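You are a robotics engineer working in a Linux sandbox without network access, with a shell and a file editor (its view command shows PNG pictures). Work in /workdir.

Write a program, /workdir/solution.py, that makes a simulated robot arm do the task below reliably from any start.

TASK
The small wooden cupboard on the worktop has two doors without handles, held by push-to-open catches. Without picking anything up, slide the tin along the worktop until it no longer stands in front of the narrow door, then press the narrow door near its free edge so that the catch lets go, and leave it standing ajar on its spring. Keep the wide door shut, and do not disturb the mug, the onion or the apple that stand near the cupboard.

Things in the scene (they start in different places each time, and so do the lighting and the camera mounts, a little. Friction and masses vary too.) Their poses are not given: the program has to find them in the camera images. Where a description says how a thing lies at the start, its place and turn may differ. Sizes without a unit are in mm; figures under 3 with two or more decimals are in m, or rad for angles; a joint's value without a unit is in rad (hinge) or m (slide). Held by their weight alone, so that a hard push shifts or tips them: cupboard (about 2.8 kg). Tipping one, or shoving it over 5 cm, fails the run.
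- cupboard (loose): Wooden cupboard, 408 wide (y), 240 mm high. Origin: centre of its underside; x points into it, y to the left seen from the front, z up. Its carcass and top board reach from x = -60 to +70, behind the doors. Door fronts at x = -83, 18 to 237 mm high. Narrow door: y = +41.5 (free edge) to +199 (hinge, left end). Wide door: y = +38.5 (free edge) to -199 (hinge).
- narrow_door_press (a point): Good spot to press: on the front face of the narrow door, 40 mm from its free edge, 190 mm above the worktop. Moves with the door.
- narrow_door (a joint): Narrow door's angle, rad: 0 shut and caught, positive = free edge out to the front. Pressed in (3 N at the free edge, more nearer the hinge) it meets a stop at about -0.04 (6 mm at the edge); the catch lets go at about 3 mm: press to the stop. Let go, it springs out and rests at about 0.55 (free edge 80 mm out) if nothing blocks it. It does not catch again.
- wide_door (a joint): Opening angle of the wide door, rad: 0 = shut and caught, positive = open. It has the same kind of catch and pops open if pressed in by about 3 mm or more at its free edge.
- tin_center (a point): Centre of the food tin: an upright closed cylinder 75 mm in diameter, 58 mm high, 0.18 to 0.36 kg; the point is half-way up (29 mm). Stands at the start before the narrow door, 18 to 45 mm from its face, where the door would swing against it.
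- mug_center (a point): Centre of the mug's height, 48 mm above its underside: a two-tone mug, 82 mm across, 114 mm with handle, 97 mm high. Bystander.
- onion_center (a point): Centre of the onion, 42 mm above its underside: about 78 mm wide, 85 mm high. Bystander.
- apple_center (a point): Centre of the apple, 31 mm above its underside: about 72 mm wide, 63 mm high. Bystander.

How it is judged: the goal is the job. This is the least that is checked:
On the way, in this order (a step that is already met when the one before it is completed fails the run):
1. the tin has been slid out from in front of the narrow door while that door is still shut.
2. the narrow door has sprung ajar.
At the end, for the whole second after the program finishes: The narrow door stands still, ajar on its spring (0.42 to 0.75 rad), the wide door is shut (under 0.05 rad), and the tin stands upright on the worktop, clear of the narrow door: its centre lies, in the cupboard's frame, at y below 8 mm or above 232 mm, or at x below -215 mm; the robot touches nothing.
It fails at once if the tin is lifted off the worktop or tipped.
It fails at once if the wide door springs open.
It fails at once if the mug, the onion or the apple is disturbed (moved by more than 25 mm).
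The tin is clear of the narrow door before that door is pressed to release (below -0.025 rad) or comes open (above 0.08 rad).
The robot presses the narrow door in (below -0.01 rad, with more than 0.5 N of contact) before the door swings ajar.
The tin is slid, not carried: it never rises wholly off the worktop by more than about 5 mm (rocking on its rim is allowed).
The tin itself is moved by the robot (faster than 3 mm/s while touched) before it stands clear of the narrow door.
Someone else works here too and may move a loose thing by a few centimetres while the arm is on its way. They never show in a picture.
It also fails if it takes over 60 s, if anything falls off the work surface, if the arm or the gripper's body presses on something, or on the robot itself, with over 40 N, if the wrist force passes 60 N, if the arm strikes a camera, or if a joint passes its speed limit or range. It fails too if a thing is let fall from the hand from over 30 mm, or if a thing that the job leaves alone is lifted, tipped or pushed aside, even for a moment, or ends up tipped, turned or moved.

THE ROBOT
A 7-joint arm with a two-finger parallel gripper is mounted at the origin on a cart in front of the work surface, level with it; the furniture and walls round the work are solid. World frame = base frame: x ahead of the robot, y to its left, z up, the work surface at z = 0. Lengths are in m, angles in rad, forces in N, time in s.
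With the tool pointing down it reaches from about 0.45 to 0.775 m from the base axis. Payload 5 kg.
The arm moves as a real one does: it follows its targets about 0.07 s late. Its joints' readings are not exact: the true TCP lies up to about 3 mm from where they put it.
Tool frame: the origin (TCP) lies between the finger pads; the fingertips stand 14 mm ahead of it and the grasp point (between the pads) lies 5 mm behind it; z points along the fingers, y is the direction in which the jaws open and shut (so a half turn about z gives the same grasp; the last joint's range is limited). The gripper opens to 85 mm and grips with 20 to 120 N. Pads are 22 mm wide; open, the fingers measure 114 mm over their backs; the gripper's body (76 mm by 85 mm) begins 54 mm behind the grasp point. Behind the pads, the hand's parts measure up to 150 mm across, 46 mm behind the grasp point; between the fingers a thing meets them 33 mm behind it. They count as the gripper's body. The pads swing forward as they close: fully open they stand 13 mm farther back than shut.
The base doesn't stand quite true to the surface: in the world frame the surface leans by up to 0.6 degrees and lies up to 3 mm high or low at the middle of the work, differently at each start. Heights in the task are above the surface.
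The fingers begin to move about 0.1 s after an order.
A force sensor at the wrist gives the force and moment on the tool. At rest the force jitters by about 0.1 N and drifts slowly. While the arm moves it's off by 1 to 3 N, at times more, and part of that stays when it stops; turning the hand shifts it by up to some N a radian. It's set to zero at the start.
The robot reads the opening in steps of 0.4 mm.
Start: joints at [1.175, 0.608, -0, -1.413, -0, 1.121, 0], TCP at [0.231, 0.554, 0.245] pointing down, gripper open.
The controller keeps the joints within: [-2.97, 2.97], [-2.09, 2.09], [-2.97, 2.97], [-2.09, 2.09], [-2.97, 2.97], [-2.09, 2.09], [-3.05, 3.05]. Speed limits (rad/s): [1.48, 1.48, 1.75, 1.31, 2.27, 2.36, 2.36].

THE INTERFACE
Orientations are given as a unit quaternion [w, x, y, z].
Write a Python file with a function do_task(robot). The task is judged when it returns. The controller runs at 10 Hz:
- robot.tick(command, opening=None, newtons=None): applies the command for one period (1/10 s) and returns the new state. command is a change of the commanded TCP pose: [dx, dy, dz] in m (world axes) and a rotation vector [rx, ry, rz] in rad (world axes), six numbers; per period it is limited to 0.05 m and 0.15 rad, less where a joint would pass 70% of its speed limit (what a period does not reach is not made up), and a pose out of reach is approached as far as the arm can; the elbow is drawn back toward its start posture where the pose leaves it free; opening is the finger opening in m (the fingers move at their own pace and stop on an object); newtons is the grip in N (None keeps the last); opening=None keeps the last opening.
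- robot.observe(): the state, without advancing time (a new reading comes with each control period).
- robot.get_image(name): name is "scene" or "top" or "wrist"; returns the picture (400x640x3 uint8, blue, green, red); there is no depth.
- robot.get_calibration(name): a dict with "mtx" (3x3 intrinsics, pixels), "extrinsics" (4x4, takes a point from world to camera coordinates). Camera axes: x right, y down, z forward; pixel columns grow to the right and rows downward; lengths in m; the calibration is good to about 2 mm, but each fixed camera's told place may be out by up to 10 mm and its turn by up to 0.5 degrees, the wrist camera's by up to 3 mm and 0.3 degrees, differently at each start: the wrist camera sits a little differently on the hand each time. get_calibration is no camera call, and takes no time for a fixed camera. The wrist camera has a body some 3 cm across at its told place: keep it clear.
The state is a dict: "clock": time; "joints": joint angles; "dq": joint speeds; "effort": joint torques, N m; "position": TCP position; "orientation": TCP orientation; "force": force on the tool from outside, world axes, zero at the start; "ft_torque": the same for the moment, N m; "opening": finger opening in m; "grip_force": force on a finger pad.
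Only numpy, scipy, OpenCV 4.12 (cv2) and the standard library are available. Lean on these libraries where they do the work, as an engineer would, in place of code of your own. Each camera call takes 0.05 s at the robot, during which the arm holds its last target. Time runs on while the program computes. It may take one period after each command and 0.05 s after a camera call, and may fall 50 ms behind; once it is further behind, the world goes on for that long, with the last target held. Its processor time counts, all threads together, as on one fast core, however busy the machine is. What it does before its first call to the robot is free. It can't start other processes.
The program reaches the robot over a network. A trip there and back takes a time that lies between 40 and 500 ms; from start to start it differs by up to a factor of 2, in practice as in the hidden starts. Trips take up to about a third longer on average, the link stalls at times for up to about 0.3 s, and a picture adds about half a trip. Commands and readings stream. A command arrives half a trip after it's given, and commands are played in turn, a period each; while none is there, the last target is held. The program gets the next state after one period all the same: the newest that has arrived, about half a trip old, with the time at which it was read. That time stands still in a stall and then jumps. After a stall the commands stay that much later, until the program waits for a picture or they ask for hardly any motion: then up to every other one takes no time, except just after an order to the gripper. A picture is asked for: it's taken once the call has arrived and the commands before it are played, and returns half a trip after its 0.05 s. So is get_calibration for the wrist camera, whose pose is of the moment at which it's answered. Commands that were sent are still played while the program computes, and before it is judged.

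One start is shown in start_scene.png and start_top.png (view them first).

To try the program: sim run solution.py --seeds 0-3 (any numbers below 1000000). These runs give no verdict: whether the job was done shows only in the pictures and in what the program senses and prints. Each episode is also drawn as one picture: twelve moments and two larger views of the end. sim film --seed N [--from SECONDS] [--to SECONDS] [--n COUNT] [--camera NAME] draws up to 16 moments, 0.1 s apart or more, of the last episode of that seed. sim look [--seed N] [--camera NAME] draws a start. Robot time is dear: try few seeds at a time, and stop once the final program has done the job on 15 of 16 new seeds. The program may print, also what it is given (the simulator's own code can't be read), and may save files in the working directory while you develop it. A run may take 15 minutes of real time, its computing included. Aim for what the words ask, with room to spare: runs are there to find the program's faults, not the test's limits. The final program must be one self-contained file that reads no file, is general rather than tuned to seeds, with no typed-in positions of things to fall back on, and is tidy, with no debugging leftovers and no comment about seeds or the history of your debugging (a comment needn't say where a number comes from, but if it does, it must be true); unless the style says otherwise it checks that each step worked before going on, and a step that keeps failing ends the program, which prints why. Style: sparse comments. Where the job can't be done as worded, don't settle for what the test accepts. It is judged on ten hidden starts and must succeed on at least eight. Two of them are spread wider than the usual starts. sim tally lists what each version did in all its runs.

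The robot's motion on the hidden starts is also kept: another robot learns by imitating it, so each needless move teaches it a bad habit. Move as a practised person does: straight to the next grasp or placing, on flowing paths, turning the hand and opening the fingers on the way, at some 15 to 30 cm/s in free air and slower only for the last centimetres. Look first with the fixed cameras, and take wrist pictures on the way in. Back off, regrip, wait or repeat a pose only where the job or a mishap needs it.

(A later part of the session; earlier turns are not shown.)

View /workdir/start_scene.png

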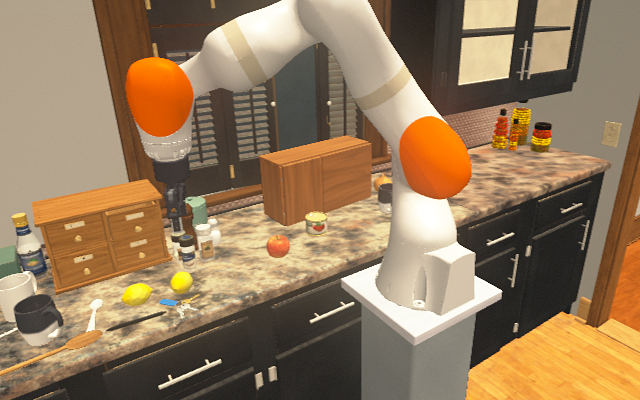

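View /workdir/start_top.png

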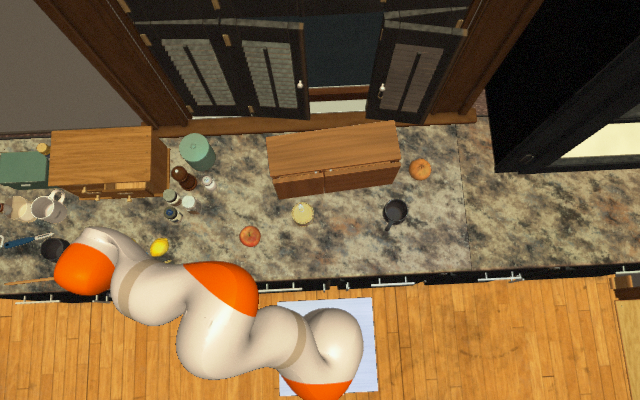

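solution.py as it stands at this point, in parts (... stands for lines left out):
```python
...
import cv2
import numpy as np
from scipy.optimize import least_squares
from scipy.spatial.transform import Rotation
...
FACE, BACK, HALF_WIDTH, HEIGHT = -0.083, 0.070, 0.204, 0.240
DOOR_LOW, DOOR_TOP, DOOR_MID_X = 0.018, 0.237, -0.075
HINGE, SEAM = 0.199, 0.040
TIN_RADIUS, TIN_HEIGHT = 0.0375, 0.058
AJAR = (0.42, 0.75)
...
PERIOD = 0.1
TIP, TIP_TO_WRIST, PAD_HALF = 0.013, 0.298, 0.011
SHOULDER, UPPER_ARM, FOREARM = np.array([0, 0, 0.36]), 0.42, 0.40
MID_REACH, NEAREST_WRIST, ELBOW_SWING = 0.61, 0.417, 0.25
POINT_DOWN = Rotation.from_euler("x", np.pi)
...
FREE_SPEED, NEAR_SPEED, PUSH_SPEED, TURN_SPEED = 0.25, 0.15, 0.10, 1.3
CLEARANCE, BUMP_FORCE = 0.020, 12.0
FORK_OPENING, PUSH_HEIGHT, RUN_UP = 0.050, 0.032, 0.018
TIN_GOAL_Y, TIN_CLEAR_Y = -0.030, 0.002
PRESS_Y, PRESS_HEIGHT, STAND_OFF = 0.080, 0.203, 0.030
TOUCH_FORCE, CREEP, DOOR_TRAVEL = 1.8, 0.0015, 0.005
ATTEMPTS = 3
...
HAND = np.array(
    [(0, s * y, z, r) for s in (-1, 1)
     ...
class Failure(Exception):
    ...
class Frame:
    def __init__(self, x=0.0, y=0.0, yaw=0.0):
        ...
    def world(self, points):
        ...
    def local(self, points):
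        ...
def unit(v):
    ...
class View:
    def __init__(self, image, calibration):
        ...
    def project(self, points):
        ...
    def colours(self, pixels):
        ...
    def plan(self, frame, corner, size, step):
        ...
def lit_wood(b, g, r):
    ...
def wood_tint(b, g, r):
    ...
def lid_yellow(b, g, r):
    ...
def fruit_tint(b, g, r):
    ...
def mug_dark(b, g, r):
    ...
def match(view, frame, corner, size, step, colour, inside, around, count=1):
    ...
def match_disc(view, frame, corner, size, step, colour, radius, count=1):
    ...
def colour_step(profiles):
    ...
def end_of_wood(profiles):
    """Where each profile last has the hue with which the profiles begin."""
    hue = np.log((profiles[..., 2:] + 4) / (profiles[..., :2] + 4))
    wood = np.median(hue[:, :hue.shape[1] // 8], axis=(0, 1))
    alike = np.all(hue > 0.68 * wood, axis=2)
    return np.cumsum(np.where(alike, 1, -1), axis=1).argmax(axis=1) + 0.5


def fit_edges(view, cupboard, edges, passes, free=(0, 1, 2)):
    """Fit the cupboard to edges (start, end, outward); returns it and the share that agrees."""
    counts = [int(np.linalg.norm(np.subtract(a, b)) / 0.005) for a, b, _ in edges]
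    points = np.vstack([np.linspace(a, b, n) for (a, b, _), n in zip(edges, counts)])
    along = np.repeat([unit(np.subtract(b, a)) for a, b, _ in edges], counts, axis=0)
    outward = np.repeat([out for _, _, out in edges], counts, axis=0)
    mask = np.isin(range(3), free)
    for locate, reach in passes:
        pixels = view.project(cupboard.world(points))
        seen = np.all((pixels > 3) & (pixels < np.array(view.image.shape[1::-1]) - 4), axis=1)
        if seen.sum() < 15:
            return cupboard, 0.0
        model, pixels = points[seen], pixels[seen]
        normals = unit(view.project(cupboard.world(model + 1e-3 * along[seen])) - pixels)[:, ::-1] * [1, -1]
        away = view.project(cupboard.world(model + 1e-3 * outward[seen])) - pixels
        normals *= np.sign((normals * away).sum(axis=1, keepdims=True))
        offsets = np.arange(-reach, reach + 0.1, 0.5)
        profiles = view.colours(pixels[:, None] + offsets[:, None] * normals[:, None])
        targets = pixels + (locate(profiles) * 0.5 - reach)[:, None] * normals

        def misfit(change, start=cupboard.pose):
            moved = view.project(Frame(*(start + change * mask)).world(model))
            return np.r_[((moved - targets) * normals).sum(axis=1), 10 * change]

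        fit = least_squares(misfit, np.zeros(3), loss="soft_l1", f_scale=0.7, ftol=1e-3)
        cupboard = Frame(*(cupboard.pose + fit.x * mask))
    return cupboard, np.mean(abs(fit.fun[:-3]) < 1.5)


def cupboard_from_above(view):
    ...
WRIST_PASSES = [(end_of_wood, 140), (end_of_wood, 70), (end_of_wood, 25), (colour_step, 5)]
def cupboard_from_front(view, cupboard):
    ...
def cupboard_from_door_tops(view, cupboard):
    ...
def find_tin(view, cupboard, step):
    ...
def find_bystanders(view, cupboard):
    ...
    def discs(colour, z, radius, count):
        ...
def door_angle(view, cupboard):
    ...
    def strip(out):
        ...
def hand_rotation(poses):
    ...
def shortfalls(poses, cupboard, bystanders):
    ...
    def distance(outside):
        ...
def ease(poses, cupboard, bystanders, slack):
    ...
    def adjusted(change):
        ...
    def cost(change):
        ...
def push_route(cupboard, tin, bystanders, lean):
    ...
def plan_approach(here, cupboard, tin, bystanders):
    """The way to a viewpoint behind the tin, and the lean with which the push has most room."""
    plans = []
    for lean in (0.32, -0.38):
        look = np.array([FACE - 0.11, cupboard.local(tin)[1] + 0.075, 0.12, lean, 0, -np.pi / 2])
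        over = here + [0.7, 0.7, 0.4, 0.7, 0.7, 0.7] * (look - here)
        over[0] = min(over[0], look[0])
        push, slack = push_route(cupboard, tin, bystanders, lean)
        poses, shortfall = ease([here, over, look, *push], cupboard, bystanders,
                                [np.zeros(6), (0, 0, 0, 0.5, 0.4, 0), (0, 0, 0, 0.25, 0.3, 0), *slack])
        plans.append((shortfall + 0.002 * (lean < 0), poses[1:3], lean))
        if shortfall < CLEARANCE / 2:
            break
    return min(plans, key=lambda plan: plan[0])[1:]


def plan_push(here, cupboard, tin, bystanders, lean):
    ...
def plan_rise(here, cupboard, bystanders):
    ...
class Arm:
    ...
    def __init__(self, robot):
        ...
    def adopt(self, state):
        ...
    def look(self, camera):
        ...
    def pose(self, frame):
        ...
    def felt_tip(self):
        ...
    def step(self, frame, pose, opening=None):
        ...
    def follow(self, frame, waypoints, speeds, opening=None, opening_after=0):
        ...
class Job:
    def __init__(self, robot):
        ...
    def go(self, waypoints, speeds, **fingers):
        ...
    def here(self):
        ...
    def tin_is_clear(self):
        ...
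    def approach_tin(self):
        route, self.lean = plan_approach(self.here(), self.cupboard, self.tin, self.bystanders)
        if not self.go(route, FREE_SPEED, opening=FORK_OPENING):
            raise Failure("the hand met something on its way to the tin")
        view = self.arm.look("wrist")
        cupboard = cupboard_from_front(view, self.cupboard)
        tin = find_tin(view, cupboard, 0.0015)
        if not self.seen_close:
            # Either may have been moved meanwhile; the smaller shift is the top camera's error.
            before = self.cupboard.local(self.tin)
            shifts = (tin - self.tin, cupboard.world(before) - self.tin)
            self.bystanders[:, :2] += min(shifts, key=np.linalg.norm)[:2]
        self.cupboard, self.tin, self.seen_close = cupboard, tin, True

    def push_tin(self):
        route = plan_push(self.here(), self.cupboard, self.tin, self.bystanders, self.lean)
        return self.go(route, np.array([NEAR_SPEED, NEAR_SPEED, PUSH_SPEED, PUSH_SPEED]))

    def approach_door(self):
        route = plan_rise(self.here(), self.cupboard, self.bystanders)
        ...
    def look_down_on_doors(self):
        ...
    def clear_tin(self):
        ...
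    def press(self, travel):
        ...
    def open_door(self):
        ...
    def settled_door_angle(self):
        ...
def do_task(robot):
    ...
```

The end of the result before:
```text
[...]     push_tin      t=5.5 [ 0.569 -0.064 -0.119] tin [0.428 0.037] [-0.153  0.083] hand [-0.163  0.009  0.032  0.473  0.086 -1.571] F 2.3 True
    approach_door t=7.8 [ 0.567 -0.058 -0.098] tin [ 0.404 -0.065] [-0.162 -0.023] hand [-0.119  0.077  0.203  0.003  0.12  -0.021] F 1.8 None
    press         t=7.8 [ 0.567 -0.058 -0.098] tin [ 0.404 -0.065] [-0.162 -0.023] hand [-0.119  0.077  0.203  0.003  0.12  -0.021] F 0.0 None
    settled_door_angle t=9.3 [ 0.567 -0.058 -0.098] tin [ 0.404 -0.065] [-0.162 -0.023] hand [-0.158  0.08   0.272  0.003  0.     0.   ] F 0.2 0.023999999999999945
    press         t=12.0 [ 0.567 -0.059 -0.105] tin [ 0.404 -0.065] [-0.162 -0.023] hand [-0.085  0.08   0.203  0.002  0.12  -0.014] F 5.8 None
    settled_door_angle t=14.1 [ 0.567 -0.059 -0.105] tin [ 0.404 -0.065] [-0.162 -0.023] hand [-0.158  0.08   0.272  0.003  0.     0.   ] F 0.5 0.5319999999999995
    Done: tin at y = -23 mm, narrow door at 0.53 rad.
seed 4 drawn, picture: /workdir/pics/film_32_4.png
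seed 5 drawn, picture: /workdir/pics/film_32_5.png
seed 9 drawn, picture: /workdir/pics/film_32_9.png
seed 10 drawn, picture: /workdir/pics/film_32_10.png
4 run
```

```bash
cd /workdir; python3 - <<'E'
import sys,pickle;sys.path.insert(0,'.')
from solution import *
o=[]
for s,i,m in ((4,1,1),(9,3,4),(138,1,1),(10,1,1),(8,1,1),(9,1,1)):
    log,pics,marks=pickle.load(open(f'data/run{s}.pkl','rb'));im=pics[i][1].copy();v=View(im,pics[i][2])
    for mm,col in ((m,(0,0,255)),(-1,(0,255,0))):
        f=Frame(*marks[mm][3]);P=v.project(f.world([(FACE,0,DOOR_LOW),(FACE,HINGE,DOOR_LOW),(FACE,HINGE,.13)]))
        cv2.polylines(im,[P.astype(np.int32)],False,col)
    o.append(im)
cv2.imwrite('pics/a.png',np.vstack([np.hstack(o[:3]),np.hstack(o[3:])]))
E
```

View /workdir/pics/a.png

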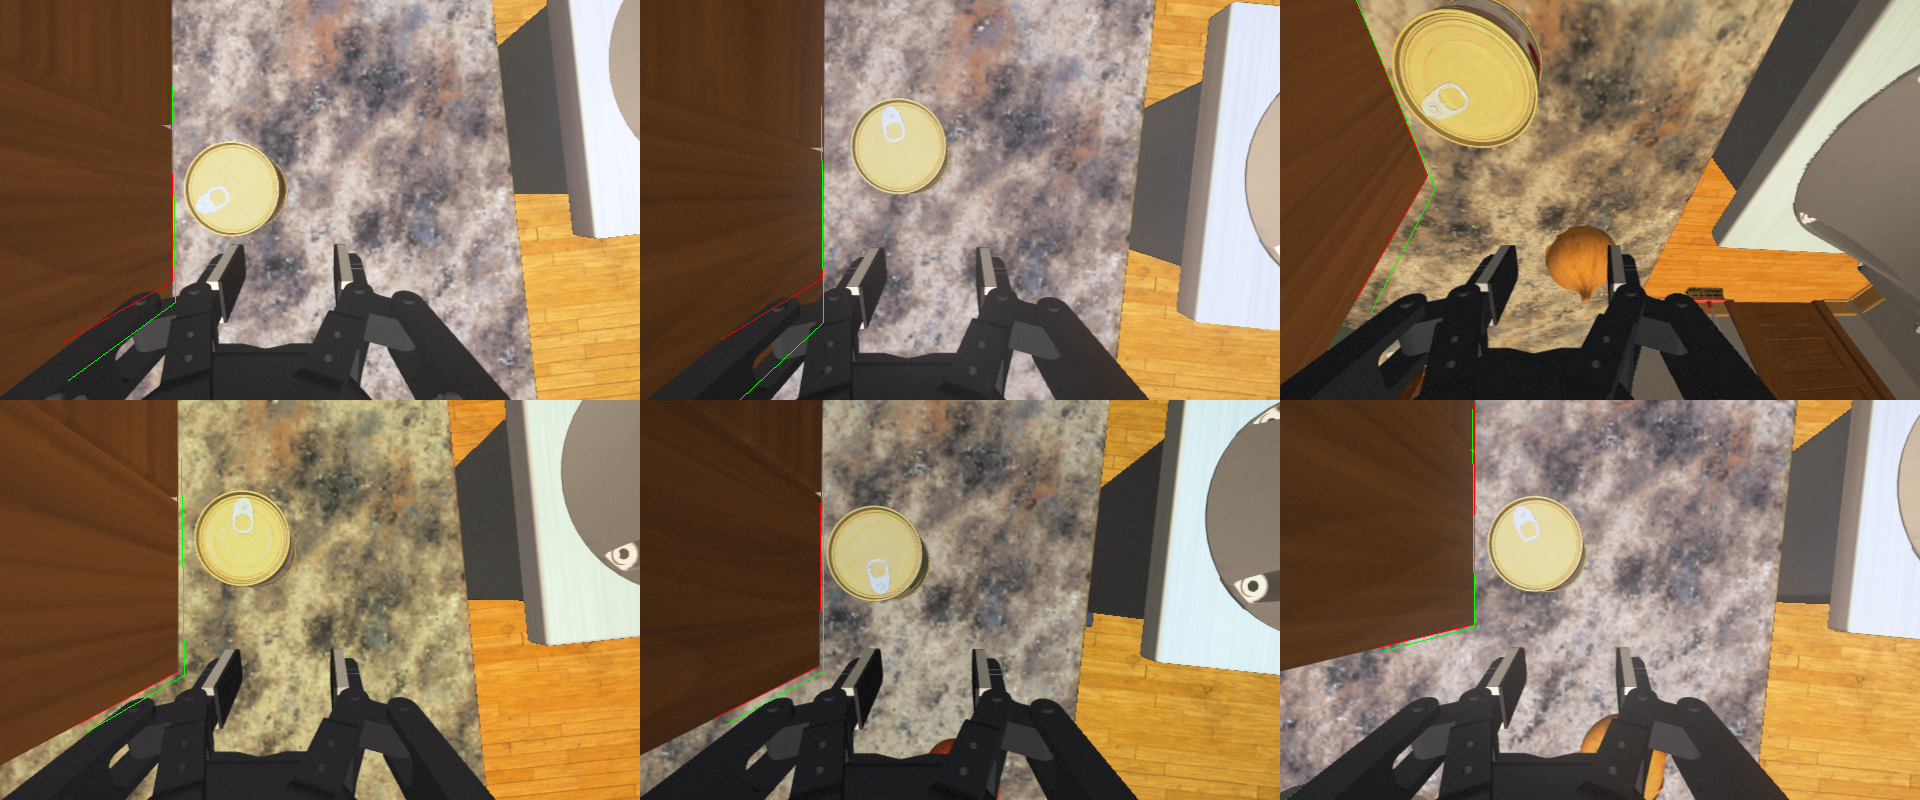

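```bash
cd /workdir; python3 - <<'E'
s=open('solution.py').read()
def sub(a,b,new):
    global s
    i=s.index(a);j=s.index(b,i);s=s[:i]+new+s[j:]
def rep(a,b):
    global s
    assert a in s,a
    s=s.replace(a,b)
rep("passes, free=(0, 1, 2)):","passes):")
rep("    mask = np.isin(range(3), free)\n","")
rep("start + change * mask","start + change");rep("fit.x * mask","fit.x")
rep('''    plans = []
    for lean in (0.32, -0.38):
        look = np.array([FACE - 0.11, cupboard.local(tin)[1] + 0.075, 0.12, lean, 0, -np.pi / 2])
''','''    tin_y = cupboard.local(tin)[1]
    plans = []
    # From nearer than the hinge, a hand that leans left hides the door's end from its camera.
    for lean, look_y in ((0.32, np.clip(HINGE, tin_y + 0.075, tin_y + 0.115)), (-0.38, tin_y + 0.075)):
        look = np.array([FACE - 0.11, look_y, 0.12, lean, 0, -np.pi / 2])
''')
sub("        cupboard = cupboard_from_front(view, self.cupboard)","    def push_tin",'''        if self.seen_close:
            self.tin = find_tin(view, self.cupboard, 0.0015)
            return
        cupboard = cupboard_from_front(view, self.cupboard)
        tin = find_tin(view, cupboard, 0.0015)
        # Either may have been moved meanwhile; the smaller shift is taken as the top camera's error.
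        shifts = (tin - self.tin, cupboard.world(self.cupboard.local(self.tin)) - self.tin)
        self.bystanders[:, :2] += min(shifts, key=np.linalg.norm)[:2]
        self.cupboard, self.tin, self.seen_close = cupboard, tin, True

''')
open('solution.py','w').write(s)
E
python3 dev/f.py | cut -c1-110; cat solution.py; awk 'length>118' solution.py
```

```text
107 [ 0.593 -0.085  0.058] 0.435 [(20, 0, 417), (15, 2, 417), (15, 2, 417)] [0.22 0.32 0.32 0.4  0.43 0.38 0.4
113 [ 0.584 -0.065  0.019] 0.432 [(20, 0, 417), (7, 3, 417), (18, 2, 417)] [ 0.22  0.27  0.03 -0.01  0.47  0.5
129 [ 0.59  -0.152  0.109] 0.432 [(20, 0, 415), (18, 2, 417), (20, 2, 417)] [-0.18 -0.35 -0.5  -0.55 -0.38 -0.
130 [ 0.564 -0.091 -0.035] 0.42 [(20, 0, 417), (14, 2, 417), (14, 2, 417)] [0.22 0.32 0.33 0.39 0.51 0.54 0.64
138 [ 0.584 -0.122  0.122] 0.431 [(20, 0, 416), (12, 2, 416), (19, 12, 417)] [-0.26 -0.39 -0.47 -0.54 -0.38 -0
142 [ 0.581 -0.102  0.129] 0.418 [(20, 0, 417), (10, 2, 415), (13, 2, 417)] [ 0.23  0.36  0.41  0.44  0.57  0.
149 [ 0.59  -0.136  0.058] 0.436 [(20, 0, 417), (14, 2, 416), (17, 2, 417)] [ 0.23  0.34  0.43  0.53  0.49  0.
155 [0.609 0.08  0.037] 0.488 [(20, 0, 417), (15, 3, 417), (20, 2, 417)] [0.22 0.29 0.16 0.03 0.29 0.32 0.32 0
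wide [ 0.57 -0.15  0.2 ] 0.408 [(15, 12, 412), (17, 2, 417), (20, 2, 417)] [-0.54 -0.45 -0.54 -0.55 -0.38 -0.3
wide [ 0.59 -0.2   0.2 ] 0.438 [(20, 0, 408), (20, 2, 417), (20, 2, 417)] [-0.43 -0.4  -0.39 -0.4  -0.38 -0.38
wide [ 0.58 -0.05  0.2 ] 0.412 [(20, 0, 416), (12, 2, 417), (20, 2, 417)] [-0.43 -0.37 -0.51 -0.55 -0.46 -0.38
wide [0.56 0.03 0.2 ] 0.406 [(20, 0, 417), (6, 13, 416), (6, 13, 416)] [0.22 0.32 0.39 0.32 0.58 0.55 0.68 0.3
wide [0.5  0.15 0.1 ] 0.419 [(20, 0, 417), (16, 2, 417), (16, 2, 417)] [0.22 0.32 0.31 0.22 0.35 0.45 0.47 0.1
wide [ 0.49  0.1  -0.22] 0.439 [(20, 0, 417), (19, 2, 417), (19, 2, 417)] [ 0.22  0.32  0.31  0.22  0.31  0.36
wide [ 0.52 -0.05 -0.22] 0.408 [(20, 0, 417), (18, 2, 417), (18, 2, 417)] [0.22 0.32 0.31 0.22 0.42 0.56 0.59 
wide [0.63 0.2  0.2 ] 0.538 [(20, 0, 417), (20, 7, 417), (20, 2, 417)] [0.22 0.32 0.31 0.22 0.31 0.32 0.32 0.1
wide [ 0.57 -0.2   0.  ] 0.43 [(20, 0, 417), (16, 2, 417), (20, 2, 417)] [-0.18 -0.32 -0.46 -0.49 -0.38 -0.38 
[0.096 0.061 0.024] [0.312 0.151 0.069]
"""Slide the tin away from the cupboard's narrow door, then press that door so it springs ajar.

Hand poses are (x, y, z, lean, tilt, turn) in the cupboard's frame: the place of the fingertips,
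the hand's lean along the doors, its tilt toward them, and its turn about the fingers.
"""
import cv2
import numpy as np
from scipy.optimize import least_squares
from scipy.spatial.transform import Rotation

# Cupboard and tin
FACE, BACK, HALF_WIDTH, HEIGHT = -0.083, 0.070, 0.204, 0.240
DOOR_LOW, DOOR_TOP, DOOR_MID_X = 0.018, 0.237, -0.075
HINGE, SEAM = 0.199, 0.040
TIN_RADIUS, TIN_HEIGHT = 0.0375, 0.058
AJAR = (0.42, 0.75)

# Robot
PERIOD = 0.1
TIP, TIP_TO_WRIST, PAD_HALF = 0.013, 0.298, 0.011
SHOULDER, UPPER_ARM, FOREARM = np.array([0, 0, 0.36]), 0.42, 0.40
MID_REACH, NEAREST_WRIST, ELBOW_SWING = 0.61, 0.417, 0.25
POINT_DOWN = Rotation.from_euler("x", np.pi)

# Motion
FREE_SPEED, NEAR_SPEED, PUSH_SPEED, TURN_SPEED = 0.25, 0.15, 0.10, 1.3
CLEARANCE, BUMP_FORCE = 0.020, 12.0
FORK_OPENING, PUSH_HEIGHT, RUN_UP = 0.050, 0.032, 0.018
TIN_GOAL_Y, TIN_CLEAR_Y = -0.030, 0.002
PRESS_Y, PRESS_HEIGHT, STAND_OFF = 0.080, 0.203, 0.030
TOUCH_FORCE, CREEP, DOOR_TRAVEL = 1.8, 0.0015, 0.005
ATTEMPTS = 3

# Spheres (x, y, z, radius) round the hand in tool axes, measured from the fingertips
HAND = np.array(
    [(0, s * y, z, r) for s in (-1, 1)
     for y, z, r in ((0.029, -0.011, 0.011), (0.047, -0.053, 0.013), (0.056, -0.098, 0.013))]
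    + [(x, y, -0.094, 0.022) for x in (-0.018, 0.018) for y in (-0.022, 0.022)]
    + [(0, 0, -0.135, 0.043), (0, 0, -0.217, 0.058), (0.083, 0.016, -0.142, 0.025),
       (0, 0, -TIP_TO_WRIST, 0.078)])


class Failure(Exception):
    pass


class Frame:
    def __init__(self, x=0.0, y=0.0, yaw=0.0):
        self.pose = np.array([x, y, yaw])
        self.origin = np.array([x, y, 0.0])
        c, s = np.cos(yaw), np.sin(yaw)
        self.axes = np.array([[c, -s, 0], [s, c, 0], [0, 0, 1]])

    def world(self, points):
        return np.asarray(points) @ self.axes.T + self.origin

    def local(self, points):
        return (np.asarray(points) - self.origin) @ self.axes


def unit(v):
    return v / np.linalg.norm(v, axis=-1, keepdims=True)


# ---------------------------------------------------------------- vision

class View:
    def __init__(self, image, calibration):
        self.image = image.astype(np.float32)
        extrinsics = np.asarray(calibration["extrinsics"])
        self.matrix = np.asarray(calibration["mtx"]) @ extrinsics[:3]
        self.eye = np.linalg.inv(extrinsics)[:3, 3]

    def project(self, points):
        h = points @ self.matrix[:, :3].T + self.matrix[:, 3]
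        return h[..., :2] / np.maximum(h[..., 2:], 1e-6)

    def colours(self, pixels):
        return cv2.remap(self.image, pixels.astype(np.float32), None, cv2.INTER_LINEAR,
                         borderMode=cv2.BORDER_REPLICATE)

    def plan(self, frame, corner, size, step):
        """The picture laid onto a level rectangle; rows run along x, columns along y."""
        basis = np.column_stack([frame.axes[:, 1] * step, frame.axes[:, 0] * step, frame.world(corner)])
        return cv2.warpPerspective(
            self.image, self.matrix @ np.vstack([basis, [0, 0, 1]]),
            (round(size[1] / step), round(size[0] / step)),
            flags=cv2.INTER_LINEAR | cv2.WARP_INVERSE_MAP, borderMode=cv2.BORDER_REPLICATE)


def lit_wood(b, g, r):
    return np.minimum(r - b, 3 * (r - g))


def wood_tint(b, g, r):
    return np.minimum(np.log((r + 4) / (b + 4)), 1.0)


def lid_yellow(b, g, r):
    return g - b - 1.3 * abs(r - g)


def fruit_tint(b, g, r):
    return 50 * np.minimum(np.log((r + 10) / (b + 10)), 1.2)


def mug_dark(b, g, r):
    return -80 * np.log(cv2.dilate(r, np.ones((3, 3))) + 10)


def match(view, frame, corner, size, step, colour, inside, around, count=1):
    """Best places, as (contrast, world point), where a level shape stands out in a colour."""
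    feature = colour(*cv2.split(view.plan(frame, corner, size, step)))
    template = (inside / inside.sum() - around / around.sum()).astype(np.float32)
    scores = cv2.matchTemplate(feature, template, cv2.TM_CCORR)
    found = []
    for _ in range(count):
        _, score, _, (col, row) = cv2.minMaxLoc(scores)
        offset = (np.array([row, col]) + (np.array(template.shape) - 1) / 2) * step
        found.append((score, frame.world(np.add(corner, [*offset, 0]))))
        cv2.circle(scores, (col, row), len(template) * 2 // 3, 0, -1)
    return found


def match_disc(view, frame, corner, size, step, colour, radius, count=1):
    n = round((radius + 0.012) / step)
    d = np.hypot(*np.mgrid[-n:n + 1, -n:n + 1]) * step
    return match(view, frame, corner, size, step, colour,
                 d < radius - 0.001, (d > radius + 0.001) & (d <= n * step), count)


def colour_step(profiles):
    gradient = np.linalg.norm(profiles[:, 4:] - profiles[:, :-4], axis=2)
    return gradient.argmax(axis=1) + 2


def end_of_wood(profiles):
    """Where each profile last has the hue with which the profiles begin."""
    hue = np.log((profiles[..., 2:] + 4) / (profiles[..., :2] + 4))
    wood = np.median(hue[:, :hue.shape[1] // 8], axis=(0, 1))
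    alike = np.all(hue > 0.68 * wood, axis=2)
    return np.cumsum(np.where(alike, 1, -1), axis=1).argmax(axis=1) + 0.5


def fit_edges(view, cupboard, edges, passes):
    """Fit the cupboard to edges (start, end, outward); returns it and the share that agrees."""
    counts = [int(np.linalg.norm(np.subtract(a, b)) / 0.005) for a, b, _ in edges]
    points = np.vstack([np.linspace(a, b, n) for (a, b, _), n in zip(edges, counts)])
    along = np.repeat([unit(np.subtract(b, a)) for a, b, _ in edges], counts, axis=0)
    outward = np.repeat([out for _, _, out in edges], counts, axis=0)
    for locate, reach in passes:
        pixels = view.project(cupboard.world(points))
        seen = np.all((pixels > 3) & (pixels < np.array(view.image.shape[1::-1]) - 4), axis=1)
        if seen.sum() < 15:
            return cupboard, 0.0
        model, pixels = points[seen], pixels[seen]
        normals = unit(view.project(cupboard.world(model + 1e-3 * along[seen])) - pixels)[:, ::-1] * [1, -1]
        away = view.project(cupboard.world(model + 1e-3 * outward[seen])) - pixels
        normals *= np.sign((normals * away).sum(axis=1, keepdims=True))
        offsets = np.arange(-reach, reach + 0.1, 0.5)
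        profiles = view.colours(pixels[:, None] + offsets[:, None] * normals[:, None])
        targets = pixels + (locate(profiles) * 0.5 - reach)[:, None] * normals

        def misfit(change, start=cupboard.pose):
            moved = view.project(Frame(*(start + change)).world(model))
            return np.r_[((moved - targets) * normals).sum(axis=1), 10 * change]

        fit = least_squares(misfit, np.zeros(3), loss="soft_l1", f_scale=0.7, ftol=1e-3)
        cupboard = Frame(*(cupboard.pose + fit.x))
    return cupboard, np.mean(abs(fit.fun[:-3]) < 1.5)


def cupboard_from_above(view):
    step = 0.005
    x, y = np.mgrid[-32:33, -46:47] * step
    foot = FACE - (MID_REACH + FACE - view.eye[0]) * (HEIGHT - DOOR_LOW) / view.eye[2]
    outline = (x > foot) & (x < BACK) & (abs(y) < HALF_WIDTH)
    guesses = []
    for yaw in np.radians(np.arange(-30, 31, 3)):
        (score, centre), = match(view, Frame(MID_REACH, 0, yaw), (-0.35, -0.5, HEIGHT), (0.7, 1.0), step,
                                 wood_tint, outline, ~outline & (x < BACK))
        guesses.append((score, centre[0], centre[1], yaw))
    guess = np.array(max(guesses)[1:])
    edges = [((BACK, -0.2, HEIGHT), (BACK, 0.2, HEIGHT), (1, 0, 0))]
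    edges += [((-0.055, y, HEIGHT), (0.065, y, HEIGHT), (0, y, 0)) for y in (-HALF_WIDTH, HALF_WIDTH)]
    edges += [((FACE, -0.195, z), (FACE, 0.195, z), (-1, 0, 0)) for z in (DOOR_LOW, DOOR_TOP)]
    passes = [(colour_step, 6), (colour_step, 4), (colour_step, 3)]
    fits = [fit_edges(view, Frame(*(guess + [shift, 0, 0])), edges, passes) for shift in (0, -0.015, 0.015)]
    cupboard, agreement = max(fits, key=lambda fit: fit[1])
    if agreement < 0.65:
        raise Failure("the cupboard is not to be found in the top picture")
    return cupboard


WRIST_PASSES = [(end_of_wood, 140), (end_of_wood, 70), (end_of_wood, 25), (colour_step, 5)]


def cupboard_from_front(view, cupboard):
    edges = [((FACE, -0.05, DOOR_LOW), (FACE, 0.19, DOOR_LOW), (-1, 0, 0)),
             ((FACE, HINGE, 0.025), (FACE, HINGE, 0.15), (0, 1, 0))]
    cupboard, agreement = fit_edges(view, cupboard, edges, WRIST_PASSES)
    if agreement < 0.55:
        raise Failure("the narrow door's outline is not to be found in the wrist picture")
    return cupboard


def cupboard_from_door_tops(view, cupboard):
    edges = [((FACE, 0.0, DOOR_TOP), (FACE, 0.17, DOOR_TOP), (-1, 0, 0))]
    cupboard, agreement = fit_edges(view, cupboard, edges, WRIST_PASSES)
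    if agreement < 0.55:
        raise Failure("the doors' top edge is not to be found in the wrist picture")
    strip = view.plan(cupboard, (DOOR_MID_X - 0.003, SEAM - 0.06, DOOR_TOP), (0.006, 0.12), 0.001)
    red = cv2.blur(strip[..., 2].mean(axis=0), (1, 3))
    dip = cv2.morphologyEx(red, cv2.MORPH_BLACKHAT, np.ones((11, 1))).ravel()
    seam = dip.argmax() * 0.001 - 0.06 if dip.max() > 0.1 * np.median(red) else 0.0
    return Frame(*cupboard.world([0, seam, 0])[:2], cupboard.pose[2])


def find_tin(view, cupboard, step):
    (score, centre), = match_disc(view, cupboard, (-0.28, -0.14, TIN_HEIGHT), (0.22, 0.42), step,
                                  lid_yellow, TIN_RADIUS)
    if score < 12:
        raise Failure("the tin is not to be seen in front of the cupboard")
    return centre


def find_bystanders(view, cupboard):
    """Upright cylinders (x, y, height, radius) in the world round the fruit, the mug and its handle's sweep."""
    def discs(colour, z, radius, count):
        found = match_disc(view, cupboard, (-0.32, -0.42, z), (0.42, 0.86), 0.003, colour, radius, count)
        return [centre[:2] for score, centre in found
                if score > 14 and cupboard.local(centre)[0] < FACE - radius]

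    things = [(*xy, 0.085, 0.040) for xy in discs(fruit_tint, 0.04, 0.037, 4)]
    for xy in discs(mug_dark, 0.08, 0.041, 1):
        things += [(*xy, 0.097, 0.043), (*xy, 0.085, 0.068)]
    return np.reshape(things, (-1, 4))


def door_angle(view, cupboard):
    """The angle at which the narrow door's lit top edge shows best."""
    angles = np.arange(-0.04, 1.0, 0.004)[:, None]
    along = np.linspace(0.04, 0.13, 30)

    def strip(out):
        x = DOOR_MID_X - along * np.sin(angles) - out * np.cos(angles)
        y = HINGE - along * np.cos(angles) + out * np.sin(angles)
        points = np.stack([x, y, np.full_like(x, DOOR_TOP)], axis=-1)
        return lit_wood(*cv2.split(view.colours(view.project(cupboard.world(points)))))

    top = (strip(-0.005) + strip(0.0) + strip(0.005)) / 3
    contrast = (top - (strip(0.011) + strip(-0.011)) / 2).mean(axis=1)
    return angles[contrast.argmax(), 0]


# ---------------------------------------------------------------- planning

def hand_rotation(poses):
    return Rotation.from_euler("XYZ", poses[..., 3:] * [-1, -1, 1]) * POINT_DOWN


def shortfalls(poses, cupboard, bystanders):
    """How far each pose falls short of the wanted clearances and of the arm's inner reach."""
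    axes = hand_rotation(poses).as_matrix()
    centres = poses[:, None, :3] + HAND[:, :3] @ axes.transpose(0, 2, 1)
    wrist = centres[:, -1]
    span = wrist - cupboard.local(SHOULDER)
    reach = np.linalg.norm(span, axis=1, keepdims=True)

    # The forearm's yoke bulges on one side of the wrist, along the axis of joint 6.
    ahead = span / reach
    left = unit(np.cross([0, 0, 1], ahead))
    up = np.cross(ahead, left) * np.cos(ELBOW_SWING) + left * np.sin(ELBOW_SWING)
    run = (reach ** 2 + FOREARM ** 2 - UPPER_ARM ** 2) / (2 * reach)
    forearm = (ahead * run - up * np.sqrt(np.maximum(FOREARM ** 2 - run ** 2, 0))) / FOREARM
    bend = np.cross(forearm, axes[:, :, 2])
    centres = np.concatenate([centres, (wrist - 0.05 * unit(bend))[:, None]], axis=1)
    radii = np.r_[HAND[:, 3], 0.056]

    def distance(outside):
        return np.linalg.norm(np.maximum(outside, 0), axis=-1) + np.minimum(outside.max(axis=-1), 0)

    box = np.maximum([FACE, -HALF_WIDTH, -1] - centres, centres - [BACK, HALF_WIDTH, HEIGHT])
    gaps = [distance(box) - radii, centres[..., 2] - radii + 0.005]
    for x, y, height, radius in bystanders:
        aside = np.linalg.norm(centres[..., :2] - cupboard.local([x, y, 0])[:2], axis=-1) - radius
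        gaps.append(distance(np.stack([aside, centres[..., 2] - height], axis=-1)) - radii)
    straightness = 0.1 * (0.3 - np.linalg.norm(bend, axis=1, keepdims=True))
    return np.maximum(0, np.hstack([CLEARANCE - np.min(gaps, axis=0), 4 * (NEAREST_WRIST - reach), straightness]))


def ease(poses, cupboard, bystanders, slack):
    """Adjust waypoints within their slack to keep the clearances; also returns the worst shortfall left."""
    poses, slack = np.array(poses, float), np.array(slack, float)
    free = slack > 0
    knots = np.arange(len(poses))
    blend = np.maximum(0, 1 - abs(np.linspace(0, knots[-1], 3 * knots[-1] + 1)[:, None] - knots))

    def adjusted(change):
        result = poses.copy()
        result[free] += change * slack[free]
        return result

    def cost(change):
        path = adjusted(change)
        swings = np.diff((path - poses)[:, 3:], axis=0).ravel()
        return np.r_[shortfalls(blend @ path, cupboard, bystanders).ravel(), 0.006 * change, 0.006 * swings]

    fit = least_squares(cost, np.zeros(free.sum()), bounds=(-1, 1), ftol=1e-2, max_nfev=15)
    path = adjusted(fit.x)
    return path, shortfalls(blend @ path, cupboard, bystanders).max()


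def push_route(cupboard, tin, bystanders, lean):
    """Waypoints and their slack: come down behind the tin, then slide it to before the wide door."""
    start = cupboard.local(tin)[:2]
    start[0] = np.clip(FACE - 0.057, start[0] - 0.007, start[0])
    goal = np.array([np.clip(start[0], FACE - 0.092, FACE - 0.075), TIN_GOAL_Y])
    for x, y, _, radius in bystanders:
        dx, dy = cupboard.local([x, y, 0])[:2] - goal
        room = radius + TIN_RADIUS + CLEARANCE
        if dy < 0 and np.hypot(dx, dy) < room:
            goal[1] = min(goal[1] + dy + np.sqrt(room ** 2 - dx ** 2), TIN_CLEAR_Y - 0.008)
    behind = np.sqrt(TIN_RADIUS ** 2 - (FORK_OPENING / 2) ** 2) + PAD_HALF
    sway, run_up, give = 0.36, RUN_UP, 0.008
    if lean < 0:
        # Leaning over the tin, the pads meet its rim early, and jam on it if they are still sinking.
        behind += np.tan(-lean) * (TIN_HEIGHT - PUSH_HEIGHT)
        sway, run_up, give = 0.17, RUN_UP + 0.01, 0
    middle = (start + goal) / 2
    places = [(start[0] - 0.012, start[1] + behind + run_up + 0.005, TIN_HEIGHT + 0.012),
              (start[0] - 0.003, start[1] + behind + run_up, PUSH_HEIGHT),
              (middle[0], middle[1] + behind, PUSH_HEIGHT),
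              (goal[0], goal[1] + behind, PUSH_HEIGHT)]
    slack = [(dx, dy, 0, sway, 0.35, 0) for dx, dy in ((0.008, give), (0.008, give), (0.012, 0), (0.015, 0))]
    return [(*place, lean, 0.05, -np.pi / 2) for place in places], slack


def plan_approach(here, cupboard, tin, bystanders):
    """The way to a viewpoint behind the tin, and the lean with which the push has most room."""
    tin_y = cupboard.local(tin)[1]
    plans = []
    # From nearer than the hinge, a hand that leans left hides the door's end from its camera.
    for lean, look_y in ((0.32, np.clip(HINGE, tin_y + 0.075, tin_y + 0.115)), (-0.38, tin_y + 0.075)):
        look = np.array([FACE - 0.11, look_y, 0.12, lean, 0, -np.pi / 2])
        over = here + [0.7, 0.7, 0.4, 0.7, 0.7, 0.7] * (look - here)
        over[0] = min(over[0], look[0])
        push, slack = push_route(cupboard, tin, bystanders, lean)
        poses, shortfall = ease([here, over, look, *push], cupboard, bystanders,
                                [np.zeros(6), (0, 0, 0, 0.5, 0.4, 0), (0, 0, 0, 0.25, 0.3, 0), *slack])
        plans.append((shortfall + 0.002 * (lean < 0), poses[1:3], lean))
        if shortfall < CLEARANCE / 2:
            break
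    return min(plans, key=lambda plan: plan[0])[1:]


def plan_push(here, cupboard, tin, bystanders, lean):
    push, slack = push_route(cupboard, tin, bystanders, lean)
    return ease([here, *push], cupboard, bystanders, [np.zeros(6), *slack])[0][1:]


def plan_rise(here, cupboard, bystanders):
    """Back off the tin, rise and turn the hand flat to the door."""
    poses = [here,
             here + [0, 0.018, 0.05, 0, 0, 0],
             (FACE - 0.07, PRESS_Y, 0.16, here[3] / 3, 0.05, -0.8),
             (FACE - PAD_HALF - STAND_OFF, PRESS_Y, PRESS_HEIGHT, 0, 0.12, 0)]
    slack = [np.zeros(6), (0.01, 0, 0, 0.2, 0.2, 0), (0.04, 0, 0, 0.5, 0.3, 0), (0, 0, 0, 0.15, 0.14, 0)]
    return ease(poses, cupboard, bystanders, slack)[0][1:]


# ---------------------------------------------------------------- motion

class Arm:
    """Keeps the commanded pose, since the robot takes only changes of it."""

    def __init__(self, robot):
        self.robot = robot
        self.adopt(robot.observe())

    def adopt(self, state):
        self.state = state
        self.position = np.array(state["position"])
        self.rotation = Rotation.from_quat(state["orientation"], scalar_first=True)

    def look(self, camera):
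        view = View(self.robot.get_image(camera), self.robot.get_calibration(camera))
        self.state = self.robot.observe()
        if np.linalg.norm(self.state["position"] - self.position) > 0.002:
            self.adopt(self.state)
        return view

    def pose(self, frame):
        turned = Rotation.from_matrix(frame.axes.T) * self.rotation * POINT_DOWN.inv()
        tip = self.position + self.rotation.apply([0, 0, TIP])
        return np.r_[frame.local(tip), turned.as_euler("XYZ") * [-1, -1, 1]]

    def felt_tip(self):
        rotation = Rotation.from_quat(self.state["orientation"], scalar_first=True)
        return self.state["position"] + rotation.apply([0, 0, TIP])

    def step(self, frame, pose, opening=None):
        rotation = Rotation.from_matrix(frame.axes) * hand_rotation(pose)
        position = frame.world(pose[:3]) - rotation.apply([0, 0, TIP])
        command = np.r_[position - self.position, (rotation * self.rotation.inv()).as_rotvec()]
        self.state = self.robot.tick(command, opening, 20)
        self.position, self.rotation = position, rotation

    def follow(self, frame, waypoints, speeds, opening=None, opening_after=0):
        """Flow through the waypoints; on a bump, back out the way it came and return False."""
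        poses = np.vstack([self.pose(frame), waypoints])
        legs = np.diff(poses, axis=0)
        durations = np.maximum(np.linalg.norm(legs[:, :3], axis=1) / speeds,
                               np.linalg.norm(legs[:, 3:], axis=1) / TURN_SPEED)
        times = np.r_[0, np.cumsum(durations + 1e-6)]
        ticks = int(np.ceil(times[-1] / PERIOD))
        clock = np.arange(-3, ticks + 5) * times[-1] / ticks
        rounding = np.array([1, 3, 4, 3, 1]) / 12
        path = np.column_stack([np.convolve(np.interp(clock, times, c), rounding, "valid") for c in poses.T])
        resting = np.array(self.state["force"])
        for i, pose in enumerate(path):
            self.step(frame, pose, opening if clock[i + 2] >= times[opening_after] else None)
            if np.linalg.norm(self.state["force"] - resting) > BUMP_FORCE:
                for earlier in path[max(i - 9, 0):max(i - 2, 1)][::-1]:
                    self.step(frame, earlier)
                return False
        return True


# ---------------------------------------------------------------- the job

class Job:
    def __init__(self, robot):
        self.arm = Arm(robot)
        view = self.arm.look("top")
        self.cupboard = cupboard_from_above(view)
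        self.tin = find_tin(view, self.cupboard, 0.003)
        self.bystanders = find_bystanders(view, self.cupboard)
        self.seen_close, self.lean = False, None

    def go(self, waypoints, speeds, **fingers):
        return self.arm.follow(self.cupboard, waypoints, speeds, **fingers)

    def here(self):
        return self.arm.pose(self.cupboard)

    def tin_is_clear(self):
        return self.cupboard.local(self.tin)[1] < TIN_CLEAR_Y

    def approach_tin(self):
        route, self.lean = plan_approach(self.here(), self.cupboard, self.tin, self.bystanders)
        if not self.go(route, FREE_SPEED, opening=FORK_OPENING):
            raise Failure("the hand met something on its way to the tin")
        view = self.arm.look("wrist")
        if self.seen_close:
            self.tin = find_tin(view, self.cupboard, 0.0015)
            return
        cupboard = cupboard_from_front(view, self.cupboard)
        tin = find_tin(view, cupboard, 0.0015)
        # Either may have been moved meanwhile; the smaller shift is taken as the top camera's error.
        shifts = (tin - self.tin, cupboard.world(self.cupboard.local(self.tin)) - self.tin)
        self.bystanders[:, :2] += min(shifts, key=np.linalg.norm)[:2]
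        self.cupboard, self.tin, self.seen_close = cupboard, tin, True

    def push_tin(self):
        route = plan_push(self.here(), self.cupboard, self.tin, self.bystanders, self.lean)
        return self.go(route, np.array([NEAR_SPEED, NEAR_SPEED, PUSH_SPEED, PUSH_SPEED]))

    def approach_door(self):
        route = plan_rise(self.here(), self.cupboard, self.bystanders)
        if not self.go(route, np.array([NEAR_SPEED, FREE_SPEED, FREE_SPEED]), opening=0.0, opening_after=1):
            raise Failure("the hand met something on its way to the door")
        self.look_down_on_doors()

    def look_down_on_doors(self):
        view = self.arm.look("wrist")
        self.cupboard = cupboard_from_door_tops(view, self.cupboard)
        self.tin = find_tin(view, self.cupboard, 0.0015)

    def clear_tin(self):
        for _ in range(ATTEMPTS):
            self.approach_tin()
            if self.tin_is_clear() or self.push_tin():
                self.approach_door()
                if self.tin_is_clear():
                    return
        raise Failure("the tin still stands in front of the narrow door")

    def press(self, travel):
        """Creep up to the door, feel the touch, and push on by the travel to its stop."""
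        arm, start = self.arm, self.here()
        inward = self.cupboard.axes[:, 0]
        near = np.r_[FACE - PAD_HALF - 0.005, PRESS_Y, PRESS_HEIGHT, start[3:]]
        ticks = max(5, int(np.linalg.norm(near - start) / 0.005))
        forces = [arm.state["force"] @ inward]
        for u in np.arange(1, ticks + 1) / ticks:
            pose = start + (near - start) * (0.3 * u + 0.7 * u * u * (3 - 2 * u))
            arm.step(self.cupboard, pose)
            forces.append(arm.state["force"] @ inward)
        touch = None
        for _ in range(60):
            reached = self.cupboard.local(arm.felt_tip())[0]
            if touch is None:
                if np.median(forces[-9:]) - arm.state["force"] @ inward > TOUCH_FORCE:
                    touch = reached
                elif reached > FACE + 0.005:
                    return
                forces.append(arm.state["force"] @ inward)
            elif reached > touch + travel - 0.001:
                return
            # Readings come late, so never command farther than a touch just now would call for.
            pose[0] = min(pose[0] + CREEP, (reached if touch is None else touch) + travel)
            arm.step(self.cupboard, pose)

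    def open_door(self):
        ready = self.here()
        lean, tilt = ready[3:5]
        for attempt in range(ATTEMPTS):
            if attempt:
                if not self.go([(FACE - 0.06, PRESS_Y, PRESS_HEIGHT + 0.02, *ready[3:]), ready], NEAR_SPEED):
                    raise Failure("the hand met something on its way back to the door")
                self.look_down_on_doors()
            self.press(DOOR_TRAVEL + 0.002 * attempt)
            if not self.go([(FACE - 0.05, PRESS_Y, PRESS_HEIGHT + 0.012, lean, tilt - 0.08, 0),
                            (FACE - 0.075, PRESS_Y, DOOR_TOP + 0.035, lean, tilt - 0.12, 0)], NEAR_SPEED):
                raise Failure("the hand met something on its way from the door")
            angle = self.settled_door_angle()
            if AJAR[0] < angle < AJAR[1]:
                return angle
            if angle > 0.1:
                raise Failure(f"the narrow door is released but rests at {angle:.2f} rad")
        raise Failure("the narrow door's catch does not let go")

    def settled_door_angle(self):
        angle = door_angle(self.arm.look("wrist"), self.cupboard)
        for _ in range(10):
            for _ in range(2):
                self.arm.step(self.cupboard, self.here())
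            before, angle = angle, door_angle(self.arm.look("wrist"), self.cupboard)
            if abs(angle - before) < 0.006:
                break
        return angle


def do_task(robot):
    try:
        job = Job(robot)
        job.clear_tin()
        angle = job.open_door()
        print(f"Done: tin at y = {job.cupboard.local(job.tin)[1] * 1000:.0f} mm, narrow door at {angle:.2f} rad.")
    except Failure as failure:
        print(f"Stopped: {failure}.")
```

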